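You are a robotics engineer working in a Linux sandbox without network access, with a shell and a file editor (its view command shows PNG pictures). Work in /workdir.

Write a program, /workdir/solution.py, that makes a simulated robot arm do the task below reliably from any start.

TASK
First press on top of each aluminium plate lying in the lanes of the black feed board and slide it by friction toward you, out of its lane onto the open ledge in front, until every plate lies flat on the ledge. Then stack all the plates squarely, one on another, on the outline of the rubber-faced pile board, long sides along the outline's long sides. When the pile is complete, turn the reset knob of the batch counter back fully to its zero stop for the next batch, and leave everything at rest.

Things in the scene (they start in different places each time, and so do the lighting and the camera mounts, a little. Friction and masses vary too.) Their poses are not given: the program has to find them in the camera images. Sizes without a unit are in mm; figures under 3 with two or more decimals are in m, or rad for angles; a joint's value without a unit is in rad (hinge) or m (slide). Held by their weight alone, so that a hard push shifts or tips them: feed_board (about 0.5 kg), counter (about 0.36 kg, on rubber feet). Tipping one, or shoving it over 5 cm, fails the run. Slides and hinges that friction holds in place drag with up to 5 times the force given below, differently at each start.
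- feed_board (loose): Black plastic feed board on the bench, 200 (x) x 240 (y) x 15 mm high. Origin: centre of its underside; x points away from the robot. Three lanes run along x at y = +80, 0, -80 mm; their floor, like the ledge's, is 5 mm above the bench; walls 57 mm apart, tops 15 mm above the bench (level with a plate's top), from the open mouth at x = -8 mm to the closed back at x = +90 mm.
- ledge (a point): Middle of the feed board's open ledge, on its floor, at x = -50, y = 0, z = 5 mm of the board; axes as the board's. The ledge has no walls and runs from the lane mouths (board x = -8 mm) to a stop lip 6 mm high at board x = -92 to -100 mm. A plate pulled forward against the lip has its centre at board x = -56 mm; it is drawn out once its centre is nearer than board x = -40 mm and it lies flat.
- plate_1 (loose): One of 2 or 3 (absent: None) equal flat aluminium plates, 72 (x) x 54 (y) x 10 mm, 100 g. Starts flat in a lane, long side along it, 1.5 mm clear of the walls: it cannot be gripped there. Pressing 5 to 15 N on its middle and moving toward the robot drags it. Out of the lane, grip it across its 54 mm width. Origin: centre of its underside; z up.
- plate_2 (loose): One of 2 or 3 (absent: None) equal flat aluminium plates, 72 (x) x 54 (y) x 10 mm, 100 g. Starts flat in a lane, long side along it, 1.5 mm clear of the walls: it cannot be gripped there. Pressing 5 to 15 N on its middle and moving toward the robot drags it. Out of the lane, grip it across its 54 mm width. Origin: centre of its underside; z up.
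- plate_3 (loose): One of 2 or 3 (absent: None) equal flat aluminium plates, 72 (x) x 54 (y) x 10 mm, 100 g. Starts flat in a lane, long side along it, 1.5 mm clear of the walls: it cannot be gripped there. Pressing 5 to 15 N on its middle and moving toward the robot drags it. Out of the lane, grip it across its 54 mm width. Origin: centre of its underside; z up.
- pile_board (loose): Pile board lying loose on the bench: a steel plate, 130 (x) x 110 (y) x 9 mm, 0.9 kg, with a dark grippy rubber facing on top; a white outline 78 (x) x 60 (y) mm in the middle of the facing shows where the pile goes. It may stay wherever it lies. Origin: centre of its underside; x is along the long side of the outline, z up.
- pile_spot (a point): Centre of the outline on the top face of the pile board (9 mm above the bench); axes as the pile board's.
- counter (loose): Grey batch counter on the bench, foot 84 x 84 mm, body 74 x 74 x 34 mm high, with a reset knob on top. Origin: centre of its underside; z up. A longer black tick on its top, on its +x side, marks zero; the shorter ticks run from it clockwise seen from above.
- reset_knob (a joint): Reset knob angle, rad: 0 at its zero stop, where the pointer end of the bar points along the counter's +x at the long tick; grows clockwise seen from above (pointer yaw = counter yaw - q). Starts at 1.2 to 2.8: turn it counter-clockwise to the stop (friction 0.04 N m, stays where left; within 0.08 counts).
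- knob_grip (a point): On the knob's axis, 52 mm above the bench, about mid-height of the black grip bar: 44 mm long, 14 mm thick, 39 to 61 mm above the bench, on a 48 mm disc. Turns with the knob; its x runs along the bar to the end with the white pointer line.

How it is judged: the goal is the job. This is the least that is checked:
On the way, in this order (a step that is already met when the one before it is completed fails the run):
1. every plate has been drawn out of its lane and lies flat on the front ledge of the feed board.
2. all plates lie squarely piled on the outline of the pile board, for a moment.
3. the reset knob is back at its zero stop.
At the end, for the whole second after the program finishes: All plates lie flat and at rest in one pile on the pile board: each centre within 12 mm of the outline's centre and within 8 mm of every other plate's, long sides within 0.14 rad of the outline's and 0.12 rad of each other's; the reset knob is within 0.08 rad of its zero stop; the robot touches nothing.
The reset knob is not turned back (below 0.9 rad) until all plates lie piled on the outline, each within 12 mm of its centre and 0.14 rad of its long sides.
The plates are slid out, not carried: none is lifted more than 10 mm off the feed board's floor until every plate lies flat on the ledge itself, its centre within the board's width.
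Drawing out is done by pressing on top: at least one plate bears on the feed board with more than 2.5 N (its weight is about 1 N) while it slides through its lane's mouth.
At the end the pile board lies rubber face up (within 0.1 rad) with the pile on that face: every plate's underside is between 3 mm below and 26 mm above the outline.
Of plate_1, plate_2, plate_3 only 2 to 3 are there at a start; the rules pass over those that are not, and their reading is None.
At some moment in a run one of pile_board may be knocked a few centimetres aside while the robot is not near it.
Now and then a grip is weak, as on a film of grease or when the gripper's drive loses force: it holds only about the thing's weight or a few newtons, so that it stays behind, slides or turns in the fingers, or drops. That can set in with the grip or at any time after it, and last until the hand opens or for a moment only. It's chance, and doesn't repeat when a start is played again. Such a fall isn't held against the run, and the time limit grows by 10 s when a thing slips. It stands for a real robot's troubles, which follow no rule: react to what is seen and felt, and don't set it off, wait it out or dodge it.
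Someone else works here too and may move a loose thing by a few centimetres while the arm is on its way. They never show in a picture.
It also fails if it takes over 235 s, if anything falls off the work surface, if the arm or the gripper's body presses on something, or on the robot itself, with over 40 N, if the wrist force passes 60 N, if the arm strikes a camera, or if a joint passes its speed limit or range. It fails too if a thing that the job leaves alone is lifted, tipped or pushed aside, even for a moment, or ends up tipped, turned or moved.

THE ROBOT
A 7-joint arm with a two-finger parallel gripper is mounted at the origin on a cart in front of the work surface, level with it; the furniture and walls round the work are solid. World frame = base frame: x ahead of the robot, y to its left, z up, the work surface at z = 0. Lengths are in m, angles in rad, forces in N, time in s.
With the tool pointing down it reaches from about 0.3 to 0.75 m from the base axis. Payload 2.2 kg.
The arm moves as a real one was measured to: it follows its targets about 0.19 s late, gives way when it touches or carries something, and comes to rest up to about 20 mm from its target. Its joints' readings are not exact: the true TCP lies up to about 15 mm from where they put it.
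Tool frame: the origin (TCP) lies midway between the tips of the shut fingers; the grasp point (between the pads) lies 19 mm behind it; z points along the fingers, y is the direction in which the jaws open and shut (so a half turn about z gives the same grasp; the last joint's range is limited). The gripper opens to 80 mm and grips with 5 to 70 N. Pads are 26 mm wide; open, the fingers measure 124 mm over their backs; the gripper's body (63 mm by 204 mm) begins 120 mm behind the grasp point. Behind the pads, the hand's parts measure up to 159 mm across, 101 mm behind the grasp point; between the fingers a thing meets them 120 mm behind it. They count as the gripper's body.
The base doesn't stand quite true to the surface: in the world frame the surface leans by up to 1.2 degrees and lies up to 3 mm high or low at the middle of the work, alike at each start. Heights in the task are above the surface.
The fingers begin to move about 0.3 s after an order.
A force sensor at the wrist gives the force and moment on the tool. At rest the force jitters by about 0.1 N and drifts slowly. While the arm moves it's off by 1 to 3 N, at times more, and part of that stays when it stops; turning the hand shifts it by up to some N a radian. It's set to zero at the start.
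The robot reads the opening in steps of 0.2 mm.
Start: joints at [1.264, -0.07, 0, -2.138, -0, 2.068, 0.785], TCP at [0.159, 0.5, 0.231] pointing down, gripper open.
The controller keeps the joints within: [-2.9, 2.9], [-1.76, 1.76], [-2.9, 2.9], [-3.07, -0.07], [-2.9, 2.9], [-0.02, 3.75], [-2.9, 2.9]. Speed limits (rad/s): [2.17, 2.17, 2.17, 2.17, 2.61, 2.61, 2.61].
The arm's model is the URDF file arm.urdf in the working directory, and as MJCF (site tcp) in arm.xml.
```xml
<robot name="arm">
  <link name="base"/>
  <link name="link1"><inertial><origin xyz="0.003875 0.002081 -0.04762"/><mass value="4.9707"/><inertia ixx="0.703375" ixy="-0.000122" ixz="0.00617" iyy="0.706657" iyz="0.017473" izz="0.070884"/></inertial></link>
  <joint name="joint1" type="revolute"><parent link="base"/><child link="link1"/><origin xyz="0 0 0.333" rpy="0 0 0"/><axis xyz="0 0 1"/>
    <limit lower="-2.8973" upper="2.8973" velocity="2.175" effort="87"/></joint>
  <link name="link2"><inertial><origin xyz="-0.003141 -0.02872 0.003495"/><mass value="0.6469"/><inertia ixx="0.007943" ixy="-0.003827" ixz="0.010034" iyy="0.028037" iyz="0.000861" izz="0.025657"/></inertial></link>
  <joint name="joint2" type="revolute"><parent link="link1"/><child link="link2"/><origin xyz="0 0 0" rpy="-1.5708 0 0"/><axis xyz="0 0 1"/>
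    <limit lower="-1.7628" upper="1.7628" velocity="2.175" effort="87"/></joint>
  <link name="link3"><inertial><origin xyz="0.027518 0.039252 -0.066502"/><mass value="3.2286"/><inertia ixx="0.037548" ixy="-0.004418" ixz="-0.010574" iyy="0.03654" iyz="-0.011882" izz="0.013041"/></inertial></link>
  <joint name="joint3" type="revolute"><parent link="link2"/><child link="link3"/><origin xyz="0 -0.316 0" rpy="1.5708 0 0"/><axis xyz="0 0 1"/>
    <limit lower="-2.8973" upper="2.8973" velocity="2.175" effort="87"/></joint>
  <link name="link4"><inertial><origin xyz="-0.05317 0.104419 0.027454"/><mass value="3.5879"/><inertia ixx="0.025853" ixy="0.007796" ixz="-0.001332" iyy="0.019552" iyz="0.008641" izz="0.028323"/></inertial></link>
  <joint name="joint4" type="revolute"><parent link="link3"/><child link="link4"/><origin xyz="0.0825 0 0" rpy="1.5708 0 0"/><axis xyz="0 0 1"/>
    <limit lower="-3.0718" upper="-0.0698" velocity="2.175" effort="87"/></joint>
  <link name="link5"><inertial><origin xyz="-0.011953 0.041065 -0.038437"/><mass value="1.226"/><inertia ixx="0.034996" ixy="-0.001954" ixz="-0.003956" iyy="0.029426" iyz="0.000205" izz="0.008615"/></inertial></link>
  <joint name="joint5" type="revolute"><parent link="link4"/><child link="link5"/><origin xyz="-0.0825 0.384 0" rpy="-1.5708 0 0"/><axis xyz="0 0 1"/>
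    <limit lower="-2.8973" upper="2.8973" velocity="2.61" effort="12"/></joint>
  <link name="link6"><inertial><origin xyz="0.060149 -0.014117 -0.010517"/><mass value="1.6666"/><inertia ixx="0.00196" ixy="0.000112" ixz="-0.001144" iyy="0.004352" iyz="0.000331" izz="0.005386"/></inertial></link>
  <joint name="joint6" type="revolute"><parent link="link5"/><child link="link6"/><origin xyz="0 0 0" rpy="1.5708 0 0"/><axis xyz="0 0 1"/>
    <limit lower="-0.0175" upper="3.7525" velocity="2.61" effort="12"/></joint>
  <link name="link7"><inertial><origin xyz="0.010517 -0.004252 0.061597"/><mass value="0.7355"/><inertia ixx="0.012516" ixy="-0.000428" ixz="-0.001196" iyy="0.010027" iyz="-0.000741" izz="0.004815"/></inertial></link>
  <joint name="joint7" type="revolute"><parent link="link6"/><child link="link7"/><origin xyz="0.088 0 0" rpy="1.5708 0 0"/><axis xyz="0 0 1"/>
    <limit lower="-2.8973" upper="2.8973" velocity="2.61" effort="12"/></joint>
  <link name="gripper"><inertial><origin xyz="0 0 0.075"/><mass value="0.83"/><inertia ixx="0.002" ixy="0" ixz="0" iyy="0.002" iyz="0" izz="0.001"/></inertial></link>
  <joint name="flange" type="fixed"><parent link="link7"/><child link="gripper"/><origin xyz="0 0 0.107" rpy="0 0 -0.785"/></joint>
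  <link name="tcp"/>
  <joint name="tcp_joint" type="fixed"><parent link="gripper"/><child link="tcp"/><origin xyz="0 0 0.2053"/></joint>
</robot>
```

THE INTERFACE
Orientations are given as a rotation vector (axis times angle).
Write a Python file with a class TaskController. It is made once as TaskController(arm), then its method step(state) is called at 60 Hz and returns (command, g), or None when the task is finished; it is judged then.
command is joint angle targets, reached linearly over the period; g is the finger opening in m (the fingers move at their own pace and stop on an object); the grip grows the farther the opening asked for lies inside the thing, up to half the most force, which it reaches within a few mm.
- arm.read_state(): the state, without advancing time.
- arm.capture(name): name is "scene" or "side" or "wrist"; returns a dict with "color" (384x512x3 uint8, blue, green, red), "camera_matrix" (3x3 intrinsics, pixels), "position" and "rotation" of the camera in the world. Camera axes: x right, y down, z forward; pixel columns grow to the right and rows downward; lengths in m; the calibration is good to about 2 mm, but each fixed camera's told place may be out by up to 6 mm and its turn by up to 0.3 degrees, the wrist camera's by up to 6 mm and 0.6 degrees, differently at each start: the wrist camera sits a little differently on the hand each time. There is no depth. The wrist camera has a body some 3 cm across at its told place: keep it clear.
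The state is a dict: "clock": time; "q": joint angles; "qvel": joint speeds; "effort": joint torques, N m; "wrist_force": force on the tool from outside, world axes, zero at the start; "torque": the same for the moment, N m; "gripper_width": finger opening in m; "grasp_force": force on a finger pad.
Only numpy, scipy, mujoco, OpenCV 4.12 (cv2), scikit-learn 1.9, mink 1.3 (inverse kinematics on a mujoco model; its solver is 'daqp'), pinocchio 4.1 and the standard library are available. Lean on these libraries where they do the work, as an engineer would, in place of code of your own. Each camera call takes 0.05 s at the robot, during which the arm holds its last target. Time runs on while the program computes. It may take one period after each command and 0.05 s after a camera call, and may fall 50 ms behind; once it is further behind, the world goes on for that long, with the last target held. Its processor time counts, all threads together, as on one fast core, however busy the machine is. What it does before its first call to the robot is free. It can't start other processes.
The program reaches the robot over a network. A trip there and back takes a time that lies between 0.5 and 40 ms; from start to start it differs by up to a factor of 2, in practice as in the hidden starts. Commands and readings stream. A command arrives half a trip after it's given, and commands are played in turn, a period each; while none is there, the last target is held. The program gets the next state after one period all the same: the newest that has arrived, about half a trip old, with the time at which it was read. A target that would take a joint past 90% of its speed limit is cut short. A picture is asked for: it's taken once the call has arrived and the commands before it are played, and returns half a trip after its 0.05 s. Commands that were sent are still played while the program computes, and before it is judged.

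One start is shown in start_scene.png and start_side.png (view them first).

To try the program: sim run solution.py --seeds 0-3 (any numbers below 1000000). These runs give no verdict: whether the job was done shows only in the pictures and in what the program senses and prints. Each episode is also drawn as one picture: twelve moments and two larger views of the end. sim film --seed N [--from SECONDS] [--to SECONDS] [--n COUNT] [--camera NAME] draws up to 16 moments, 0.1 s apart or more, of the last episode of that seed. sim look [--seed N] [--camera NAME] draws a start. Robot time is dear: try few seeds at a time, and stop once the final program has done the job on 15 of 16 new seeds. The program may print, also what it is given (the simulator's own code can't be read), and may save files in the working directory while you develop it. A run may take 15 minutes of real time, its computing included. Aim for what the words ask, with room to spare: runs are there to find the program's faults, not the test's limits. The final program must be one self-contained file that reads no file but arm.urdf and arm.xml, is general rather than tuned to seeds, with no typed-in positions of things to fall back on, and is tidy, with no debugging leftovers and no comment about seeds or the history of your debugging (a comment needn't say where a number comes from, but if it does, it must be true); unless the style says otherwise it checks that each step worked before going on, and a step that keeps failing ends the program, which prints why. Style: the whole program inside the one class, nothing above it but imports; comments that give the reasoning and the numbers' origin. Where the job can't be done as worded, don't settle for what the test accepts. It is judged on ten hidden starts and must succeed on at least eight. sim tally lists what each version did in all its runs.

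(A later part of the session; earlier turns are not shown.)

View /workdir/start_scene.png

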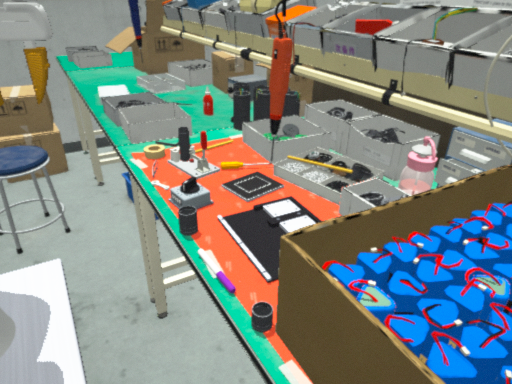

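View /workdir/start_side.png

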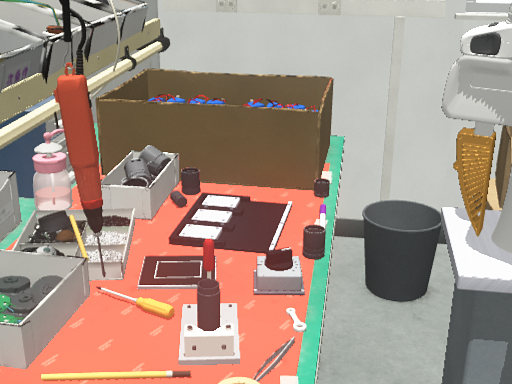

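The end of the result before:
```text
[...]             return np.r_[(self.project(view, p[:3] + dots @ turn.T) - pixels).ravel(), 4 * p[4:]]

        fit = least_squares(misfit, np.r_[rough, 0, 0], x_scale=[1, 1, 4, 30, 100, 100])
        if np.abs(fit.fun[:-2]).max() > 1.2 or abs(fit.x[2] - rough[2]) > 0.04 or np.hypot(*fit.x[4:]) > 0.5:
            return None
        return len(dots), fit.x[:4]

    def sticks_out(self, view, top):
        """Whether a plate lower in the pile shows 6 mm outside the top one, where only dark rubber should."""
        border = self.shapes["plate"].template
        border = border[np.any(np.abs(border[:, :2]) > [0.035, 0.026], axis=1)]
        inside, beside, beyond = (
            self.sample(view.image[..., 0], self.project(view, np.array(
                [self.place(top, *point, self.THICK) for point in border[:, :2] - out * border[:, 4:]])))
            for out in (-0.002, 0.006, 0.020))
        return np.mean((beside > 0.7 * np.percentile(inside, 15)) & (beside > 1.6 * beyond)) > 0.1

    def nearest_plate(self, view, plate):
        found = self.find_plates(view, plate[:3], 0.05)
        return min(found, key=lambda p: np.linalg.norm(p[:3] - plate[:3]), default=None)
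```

```bash
cd /tmp/bash_jobs.$UID && for f in $(ls -tr */stdout); do if grep -qE '^seed (0|1[1-7]|10[0-7]|20[0-7]): ' $f; then echo "== $f"; grep -E '^seed [0-9]+: |peaks|stopped|  done' $f | cut -c1-420; fi; done | tail -170
```

```bash
cd /workdir; ls /tmp/bash_jobs.*/ | wc -l; sim tally --help 2>&1 | head; ls -t pics | head -60; ls -lt dev | head -40
```

```text
1
usage: sim tally [-h] [program]

positional arguments:
  program

options:
  -h, --help  show this help message and exit
film_67_215.png
film_67_214.png
film_67_213.png
film_67_212.png
film_67_211.png
film_67_210.png
film_67_209.png
film_67_208.png
film_59_207.png
film_59_206.png
film_59_205.png
film_59_204.png
film_59_203.png
film_59_202.png
film_59_201.png
film_59_200.png
film_51_106.png
film_49_107.png
film_49_106.png
film_49_105.png
film_49_104.png
film_49_103.png
film_49_102.png
film_49_101.png
film_49_100.png
film_41_17.png
film_41_16.png
film_41_15.png
film_41_14.png
film_37_17.png
film_37_16.png
film_37_15.png
film_37_14.png
part_3_9.png
part_2_9.png
part_1_14.png
film_33_14.png
film_33_13.png
film_33_12.png
film_33_11.png
film_29_10.png
film_29_9.png
film_29_8.png
film_29_7.png
film_29_6.png
film_29_5.png
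film_23_0.png
part_0_0.png
film_22_3.png
film_22_2.png
film_22_1.png
film_22_0.png
film_18_4.png
film_17_4.png
film_16_13.png
film_16_12.png
film_16_11.png
film_16_10.png
film_16_9.png
film_16_8.png
total 690512
-rw-r--r-- 1 agent agent  1568393 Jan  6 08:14 wrist16.png
-rw-r--r-- 1 agent agent  1612830 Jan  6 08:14 side16.png
-rw-r--r-- 1 agent agent      542 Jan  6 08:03 q10.py
-rw-r--r-- 1 agent agent  1090807 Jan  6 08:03 o.png
-rw-r--r-- 1 agent agent      350 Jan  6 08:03 q9.py
-rw-r--r-- 1 agent agent  1770990 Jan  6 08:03 p0_1799222607716.pkl
-rw-r--r-- 1 agent agent      907 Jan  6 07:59 q7.py
-rw-r--r-- 1 agent agent      735 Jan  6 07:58 q8.py
-rw-r--r-- 1 agent agent    44875 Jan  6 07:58 bak.py
-rw-r--r-- 1 agent agent     1326 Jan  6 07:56 q6.py
-rw-r--r-- 1 agent agent      370 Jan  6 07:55 q2.py
-rw-r--r-- 1 agent agent 32341587 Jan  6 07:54 r_22092026.pkl
-rw-r--r-- 1 agent agent 28768058 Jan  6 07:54 r_22089688.pkl
-rw-r--r-- 1 agent agent 23487942 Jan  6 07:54 r_22069799.pkl
-rw-r--r-- 1 agent agent 28460163 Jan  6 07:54 r_22055495.pkl
-rw-r--r-- 1 agent agent    45843 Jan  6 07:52 wd.py
-rw-r--r-- 1 agent agent     1179 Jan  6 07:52 wrap.txt
-rw-r--r-- 1 agent agent  1287577 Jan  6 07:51 o1.png
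-rw-r--r-- 1 agent agent  3247696 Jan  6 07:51 o0.png
-rw-r--r-- 1 agent agent 31317138 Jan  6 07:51 r_21866497.pkl
-rw-r--r-- 1 agent agent 28001304 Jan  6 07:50 r_21820879.pkl
-rw-r--r-- 1 agent agent 28459578 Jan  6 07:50 r_21804338.pkl
-rw-r--r-- 1 agent agent 18013762 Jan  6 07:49 r_21793321.pkl
-rw-r--r-- 1 agent agent 30090724 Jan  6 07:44 r_21478057.pkl
-rw-r--r-- 1 agent agent 29762050 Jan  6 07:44 r_21477695.pkl
-rw-r--r-- 1 agent agent 25076132 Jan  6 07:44 r_21459612.pkl
-rw-r--r-- 1 agent agent      590 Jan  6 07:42 drop.txt
-rw-r--r-- 1 agent agent      447 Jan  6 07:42 q5.py
-rw-r--r-- 1 agent agent 25160549 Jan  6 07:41 r_21301904.pkl
-rw-r--r-- 1 agent agent 24541200 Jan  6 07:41 r_21294774.pkl
-rw-r--r-- 1 agent agent 21024505 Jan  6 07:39 r_21177112.pkl
-rw-r--r-- 1 agent agent 20008728 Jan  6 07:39 r_21168801.pkl
-rw-r--r-- 1 agent agent 16520278 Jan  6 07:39 r_21160333.pkl
-rw-r--r-- 1 agent agent 16481172 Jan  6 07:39 r_21148449.pkl
-rw-r--r-- 1 agent agent    44111 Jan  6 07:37 w.py
-rw-r--r-- 1 agent agent 24214559 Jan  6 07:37 r_21064328.pkl
-rw-r--r-- 1 agent agent      555 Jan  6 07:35 q4.py
-rw-r--r-- 1 agent agent 19468932 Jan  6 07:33 r_20789423.pkl
-rw-r--r-- 1 agent agent 17150724 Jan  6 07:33 r_20789400.pkl
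```

```bash
cd /workdir && python -c "
import cv2,numpy as np
R=[]
for s in (14,15,16,17):
    im=cv2.imread(f'pics/film_41_{s}.png')
    c=lambda a:cv2.resize(a[45:215,70:240],(450,450),interpolation=cv2.INTER_CUBIC)
    r=np.hstack([c(im[:225,:300]),c(im[450:675,900:]),im[675:,600:]]); cv2.putText(r,str(s),(5,30),0,1,(0,255,255),2); R.append(r)
cv2.imwrite('dev/drops.png',np.vstack(R))"; cat dev/drop.txt
```

View /workdir/dev/drops.png

```text

Base2 = TaskController
class TaskController(Base2):
    left=2; until=0; at=None
    def put_on_pile(s,layers):
        if s.left:
            s.left-=1; s.at=np.random.default_rng().uniform(0.004,0.15)
        yield from super().put_on_pile(layers)
        s.at=None
        s.skip=True
    def step(s,st):
        r=super().step(st)
        if r is None: return r
        if s.at is not None and np.hypot(*(s.goal-s.pile[:3])[:2])<s.at+0.012:
            s.report('INJECT drop at %.3f'%s.at); s.at=None; s.until=st['clock']+0.25
        return (r[0],0.062) if st['clock']<s.until else r
```

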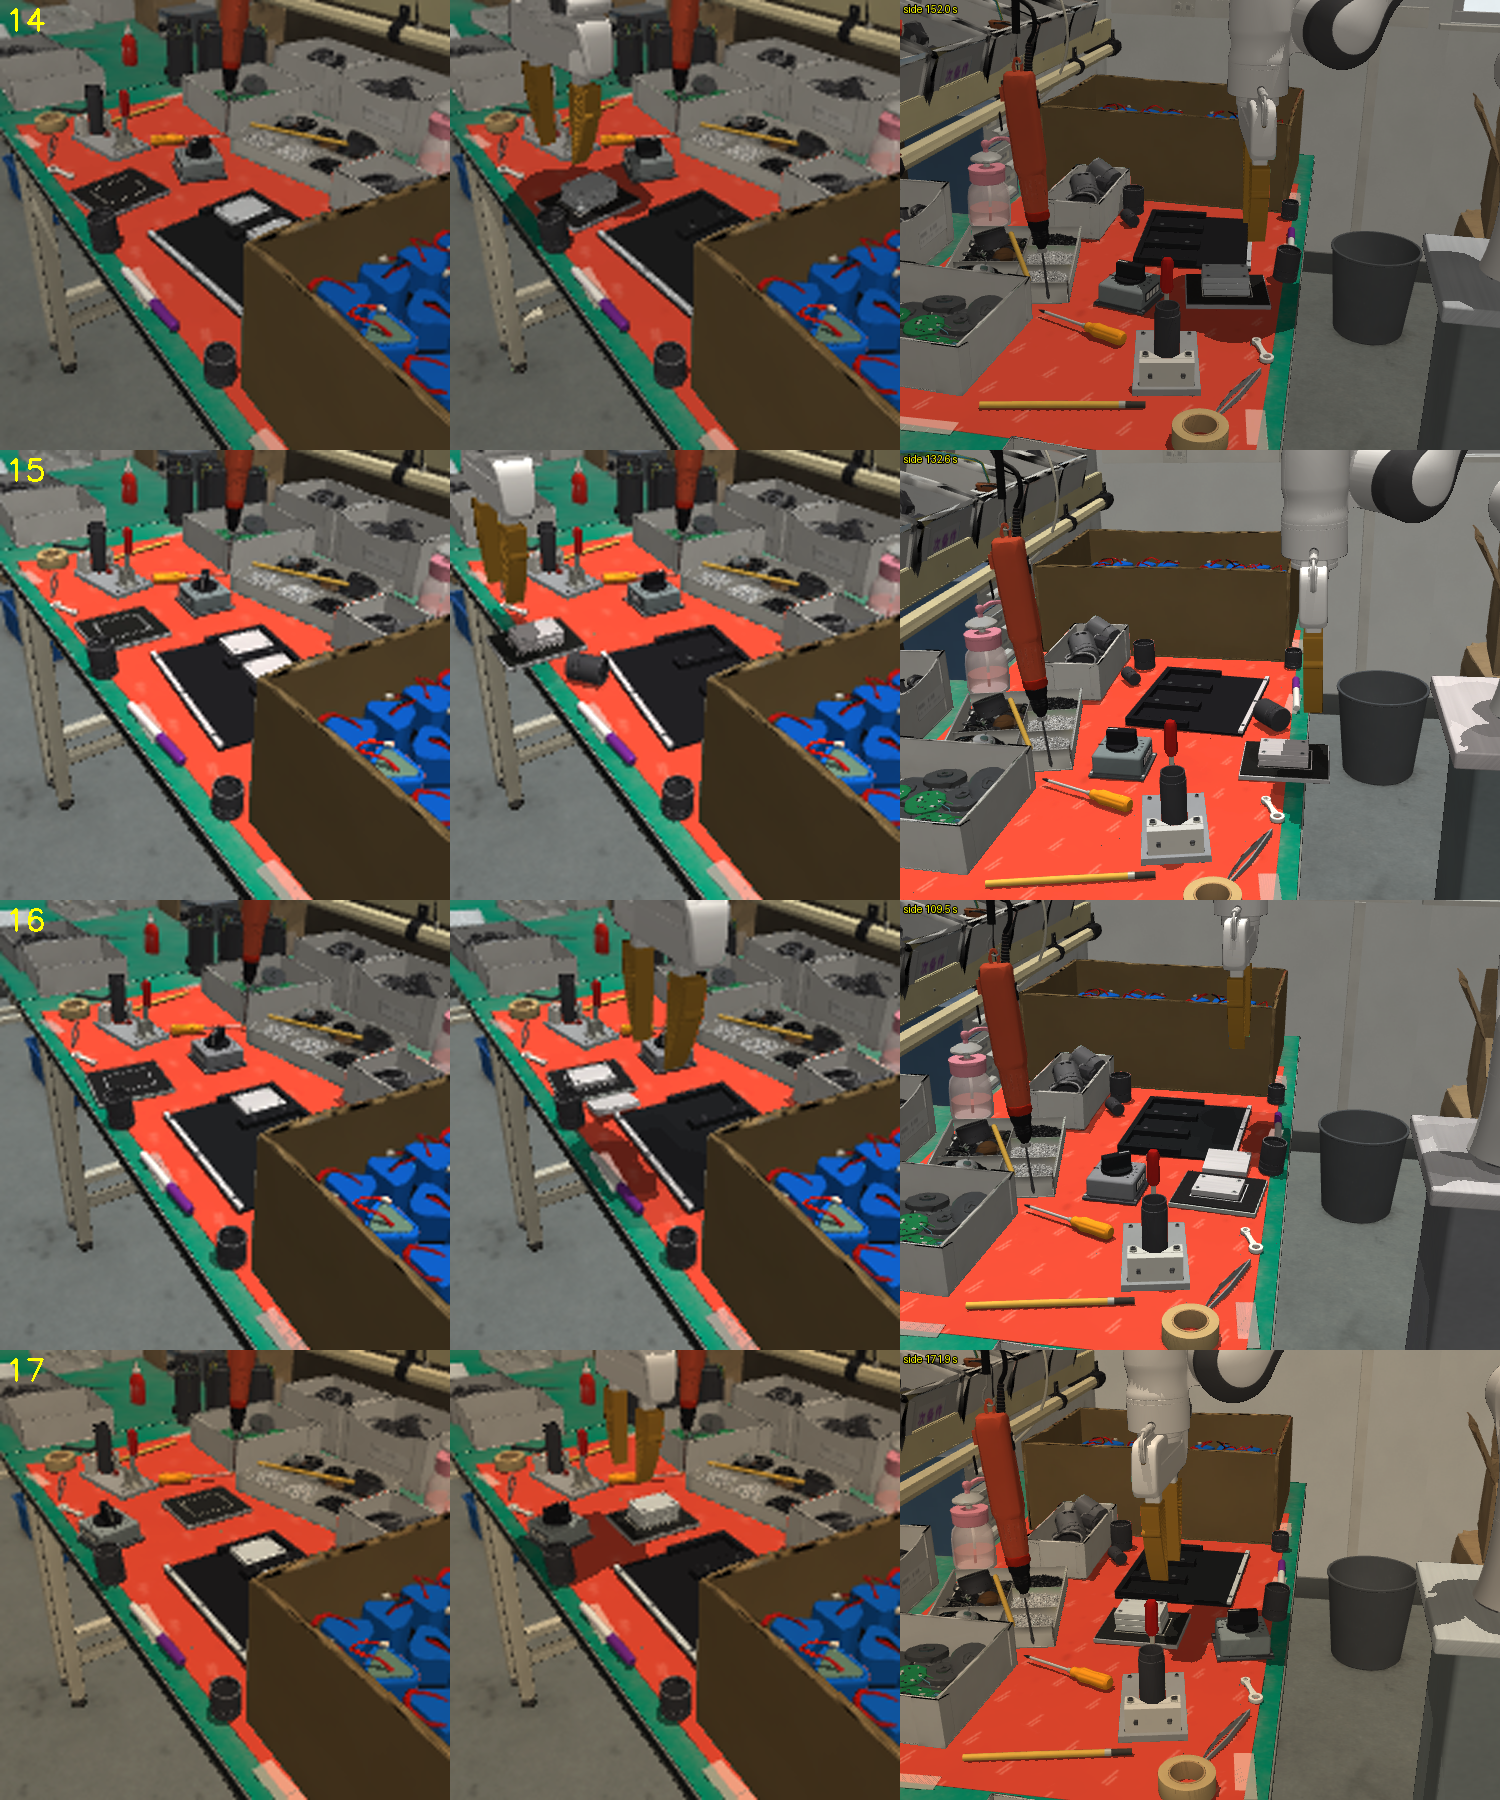

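View /workdir/pics/film_41_15.png

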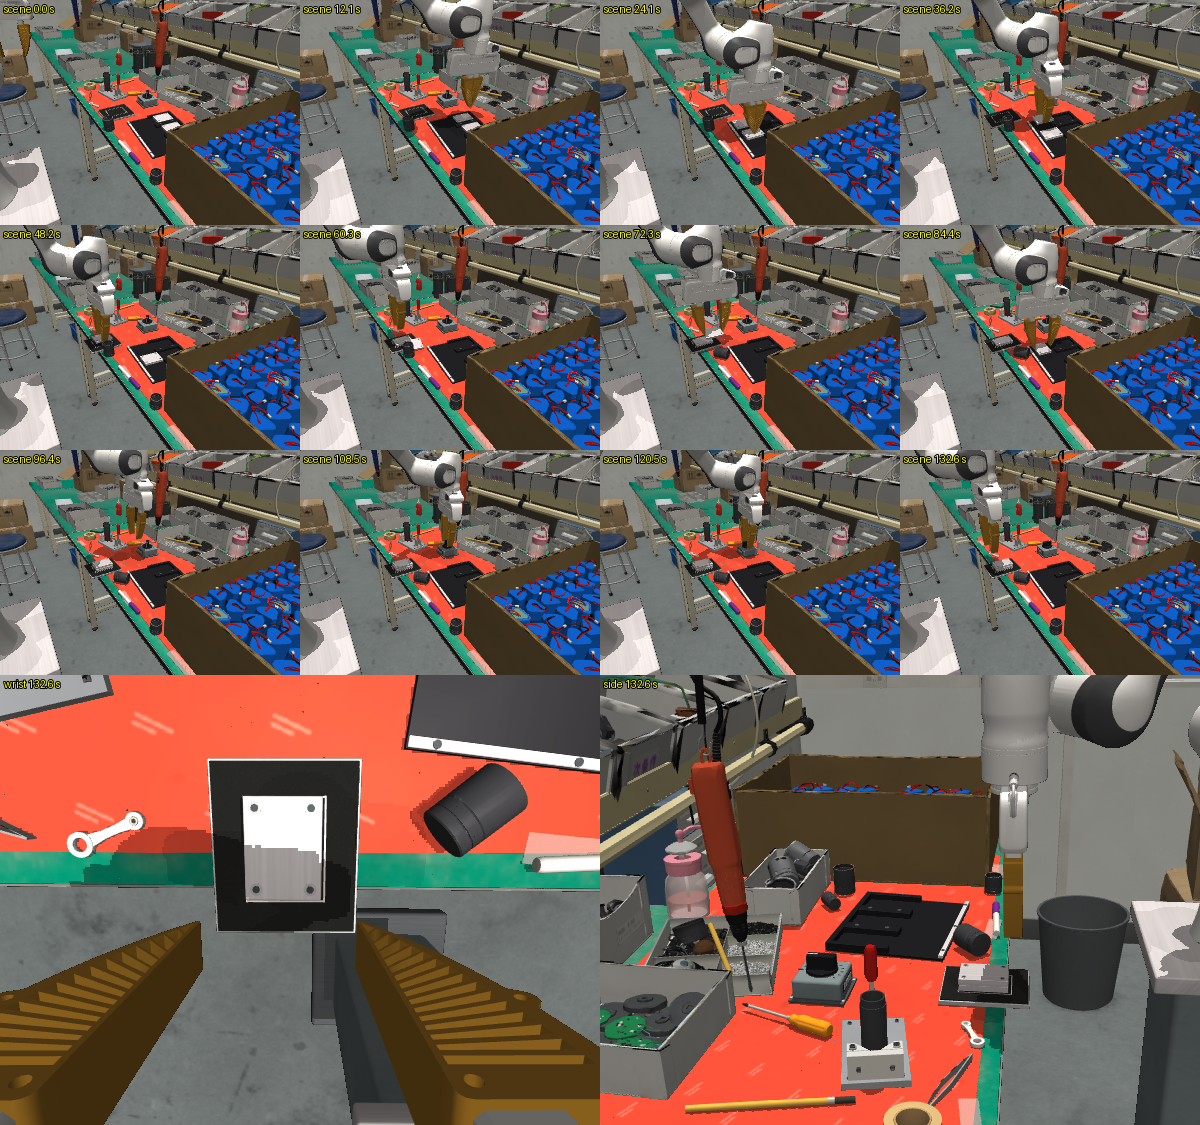

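```bash
cd /workdir && sim film --seed 15 --from 57 --to 73 --n 16 --camera side; sim film --seed 15 --from 57 --to 73 --n 16 --camera wrist
```

```text
picture: /workdir/pics/part_4_15.png
picture: /workdir/pics/part_5_15.png
```

View /workdir/pics/part_4_15.png

View /workdir/pics/part_5_15.png

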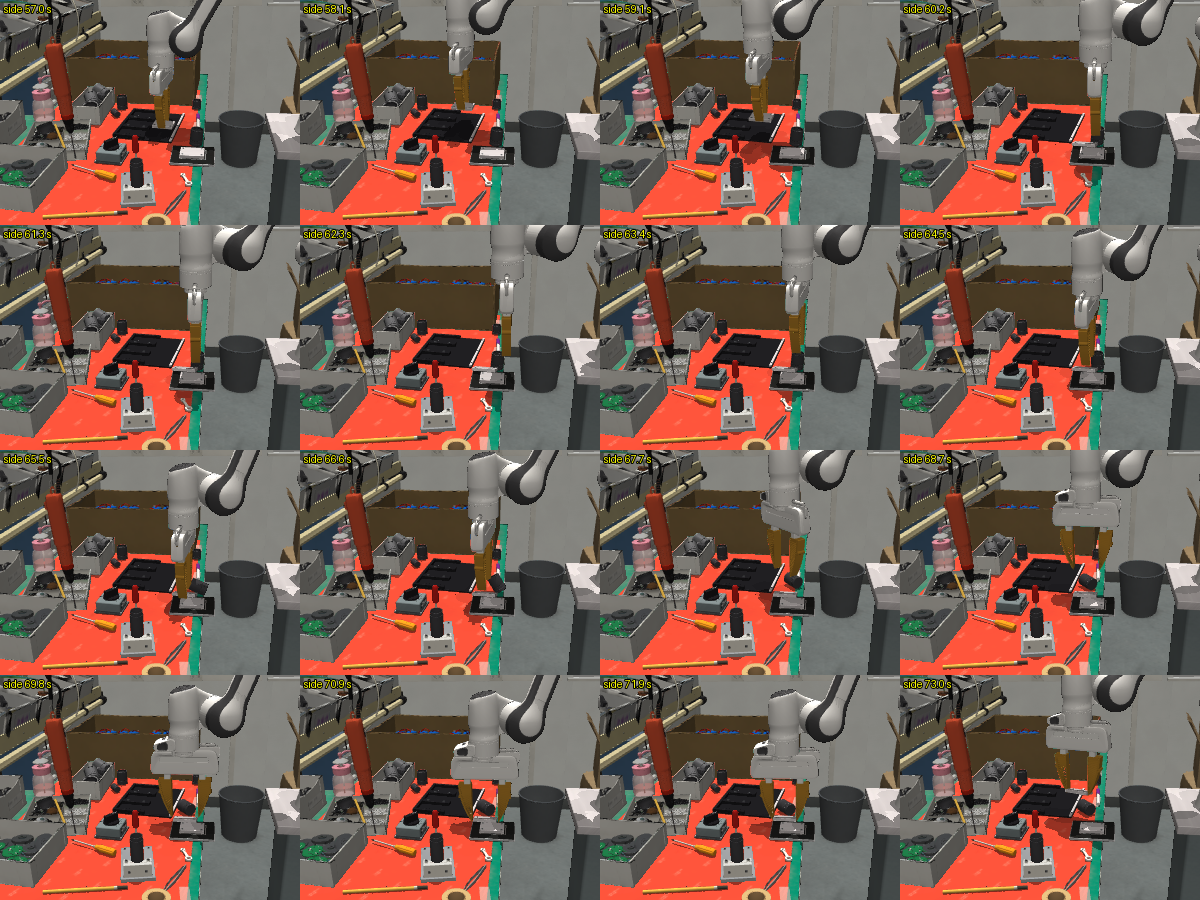

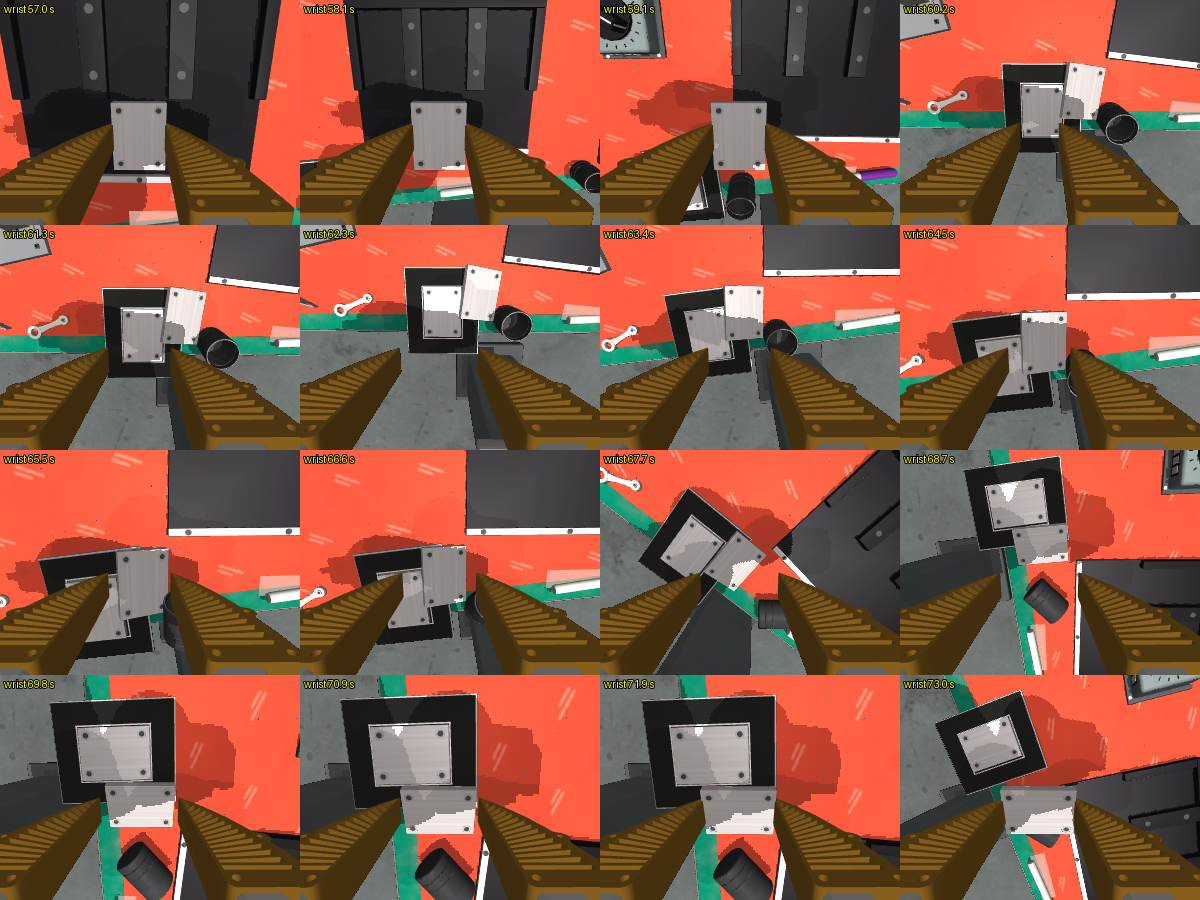

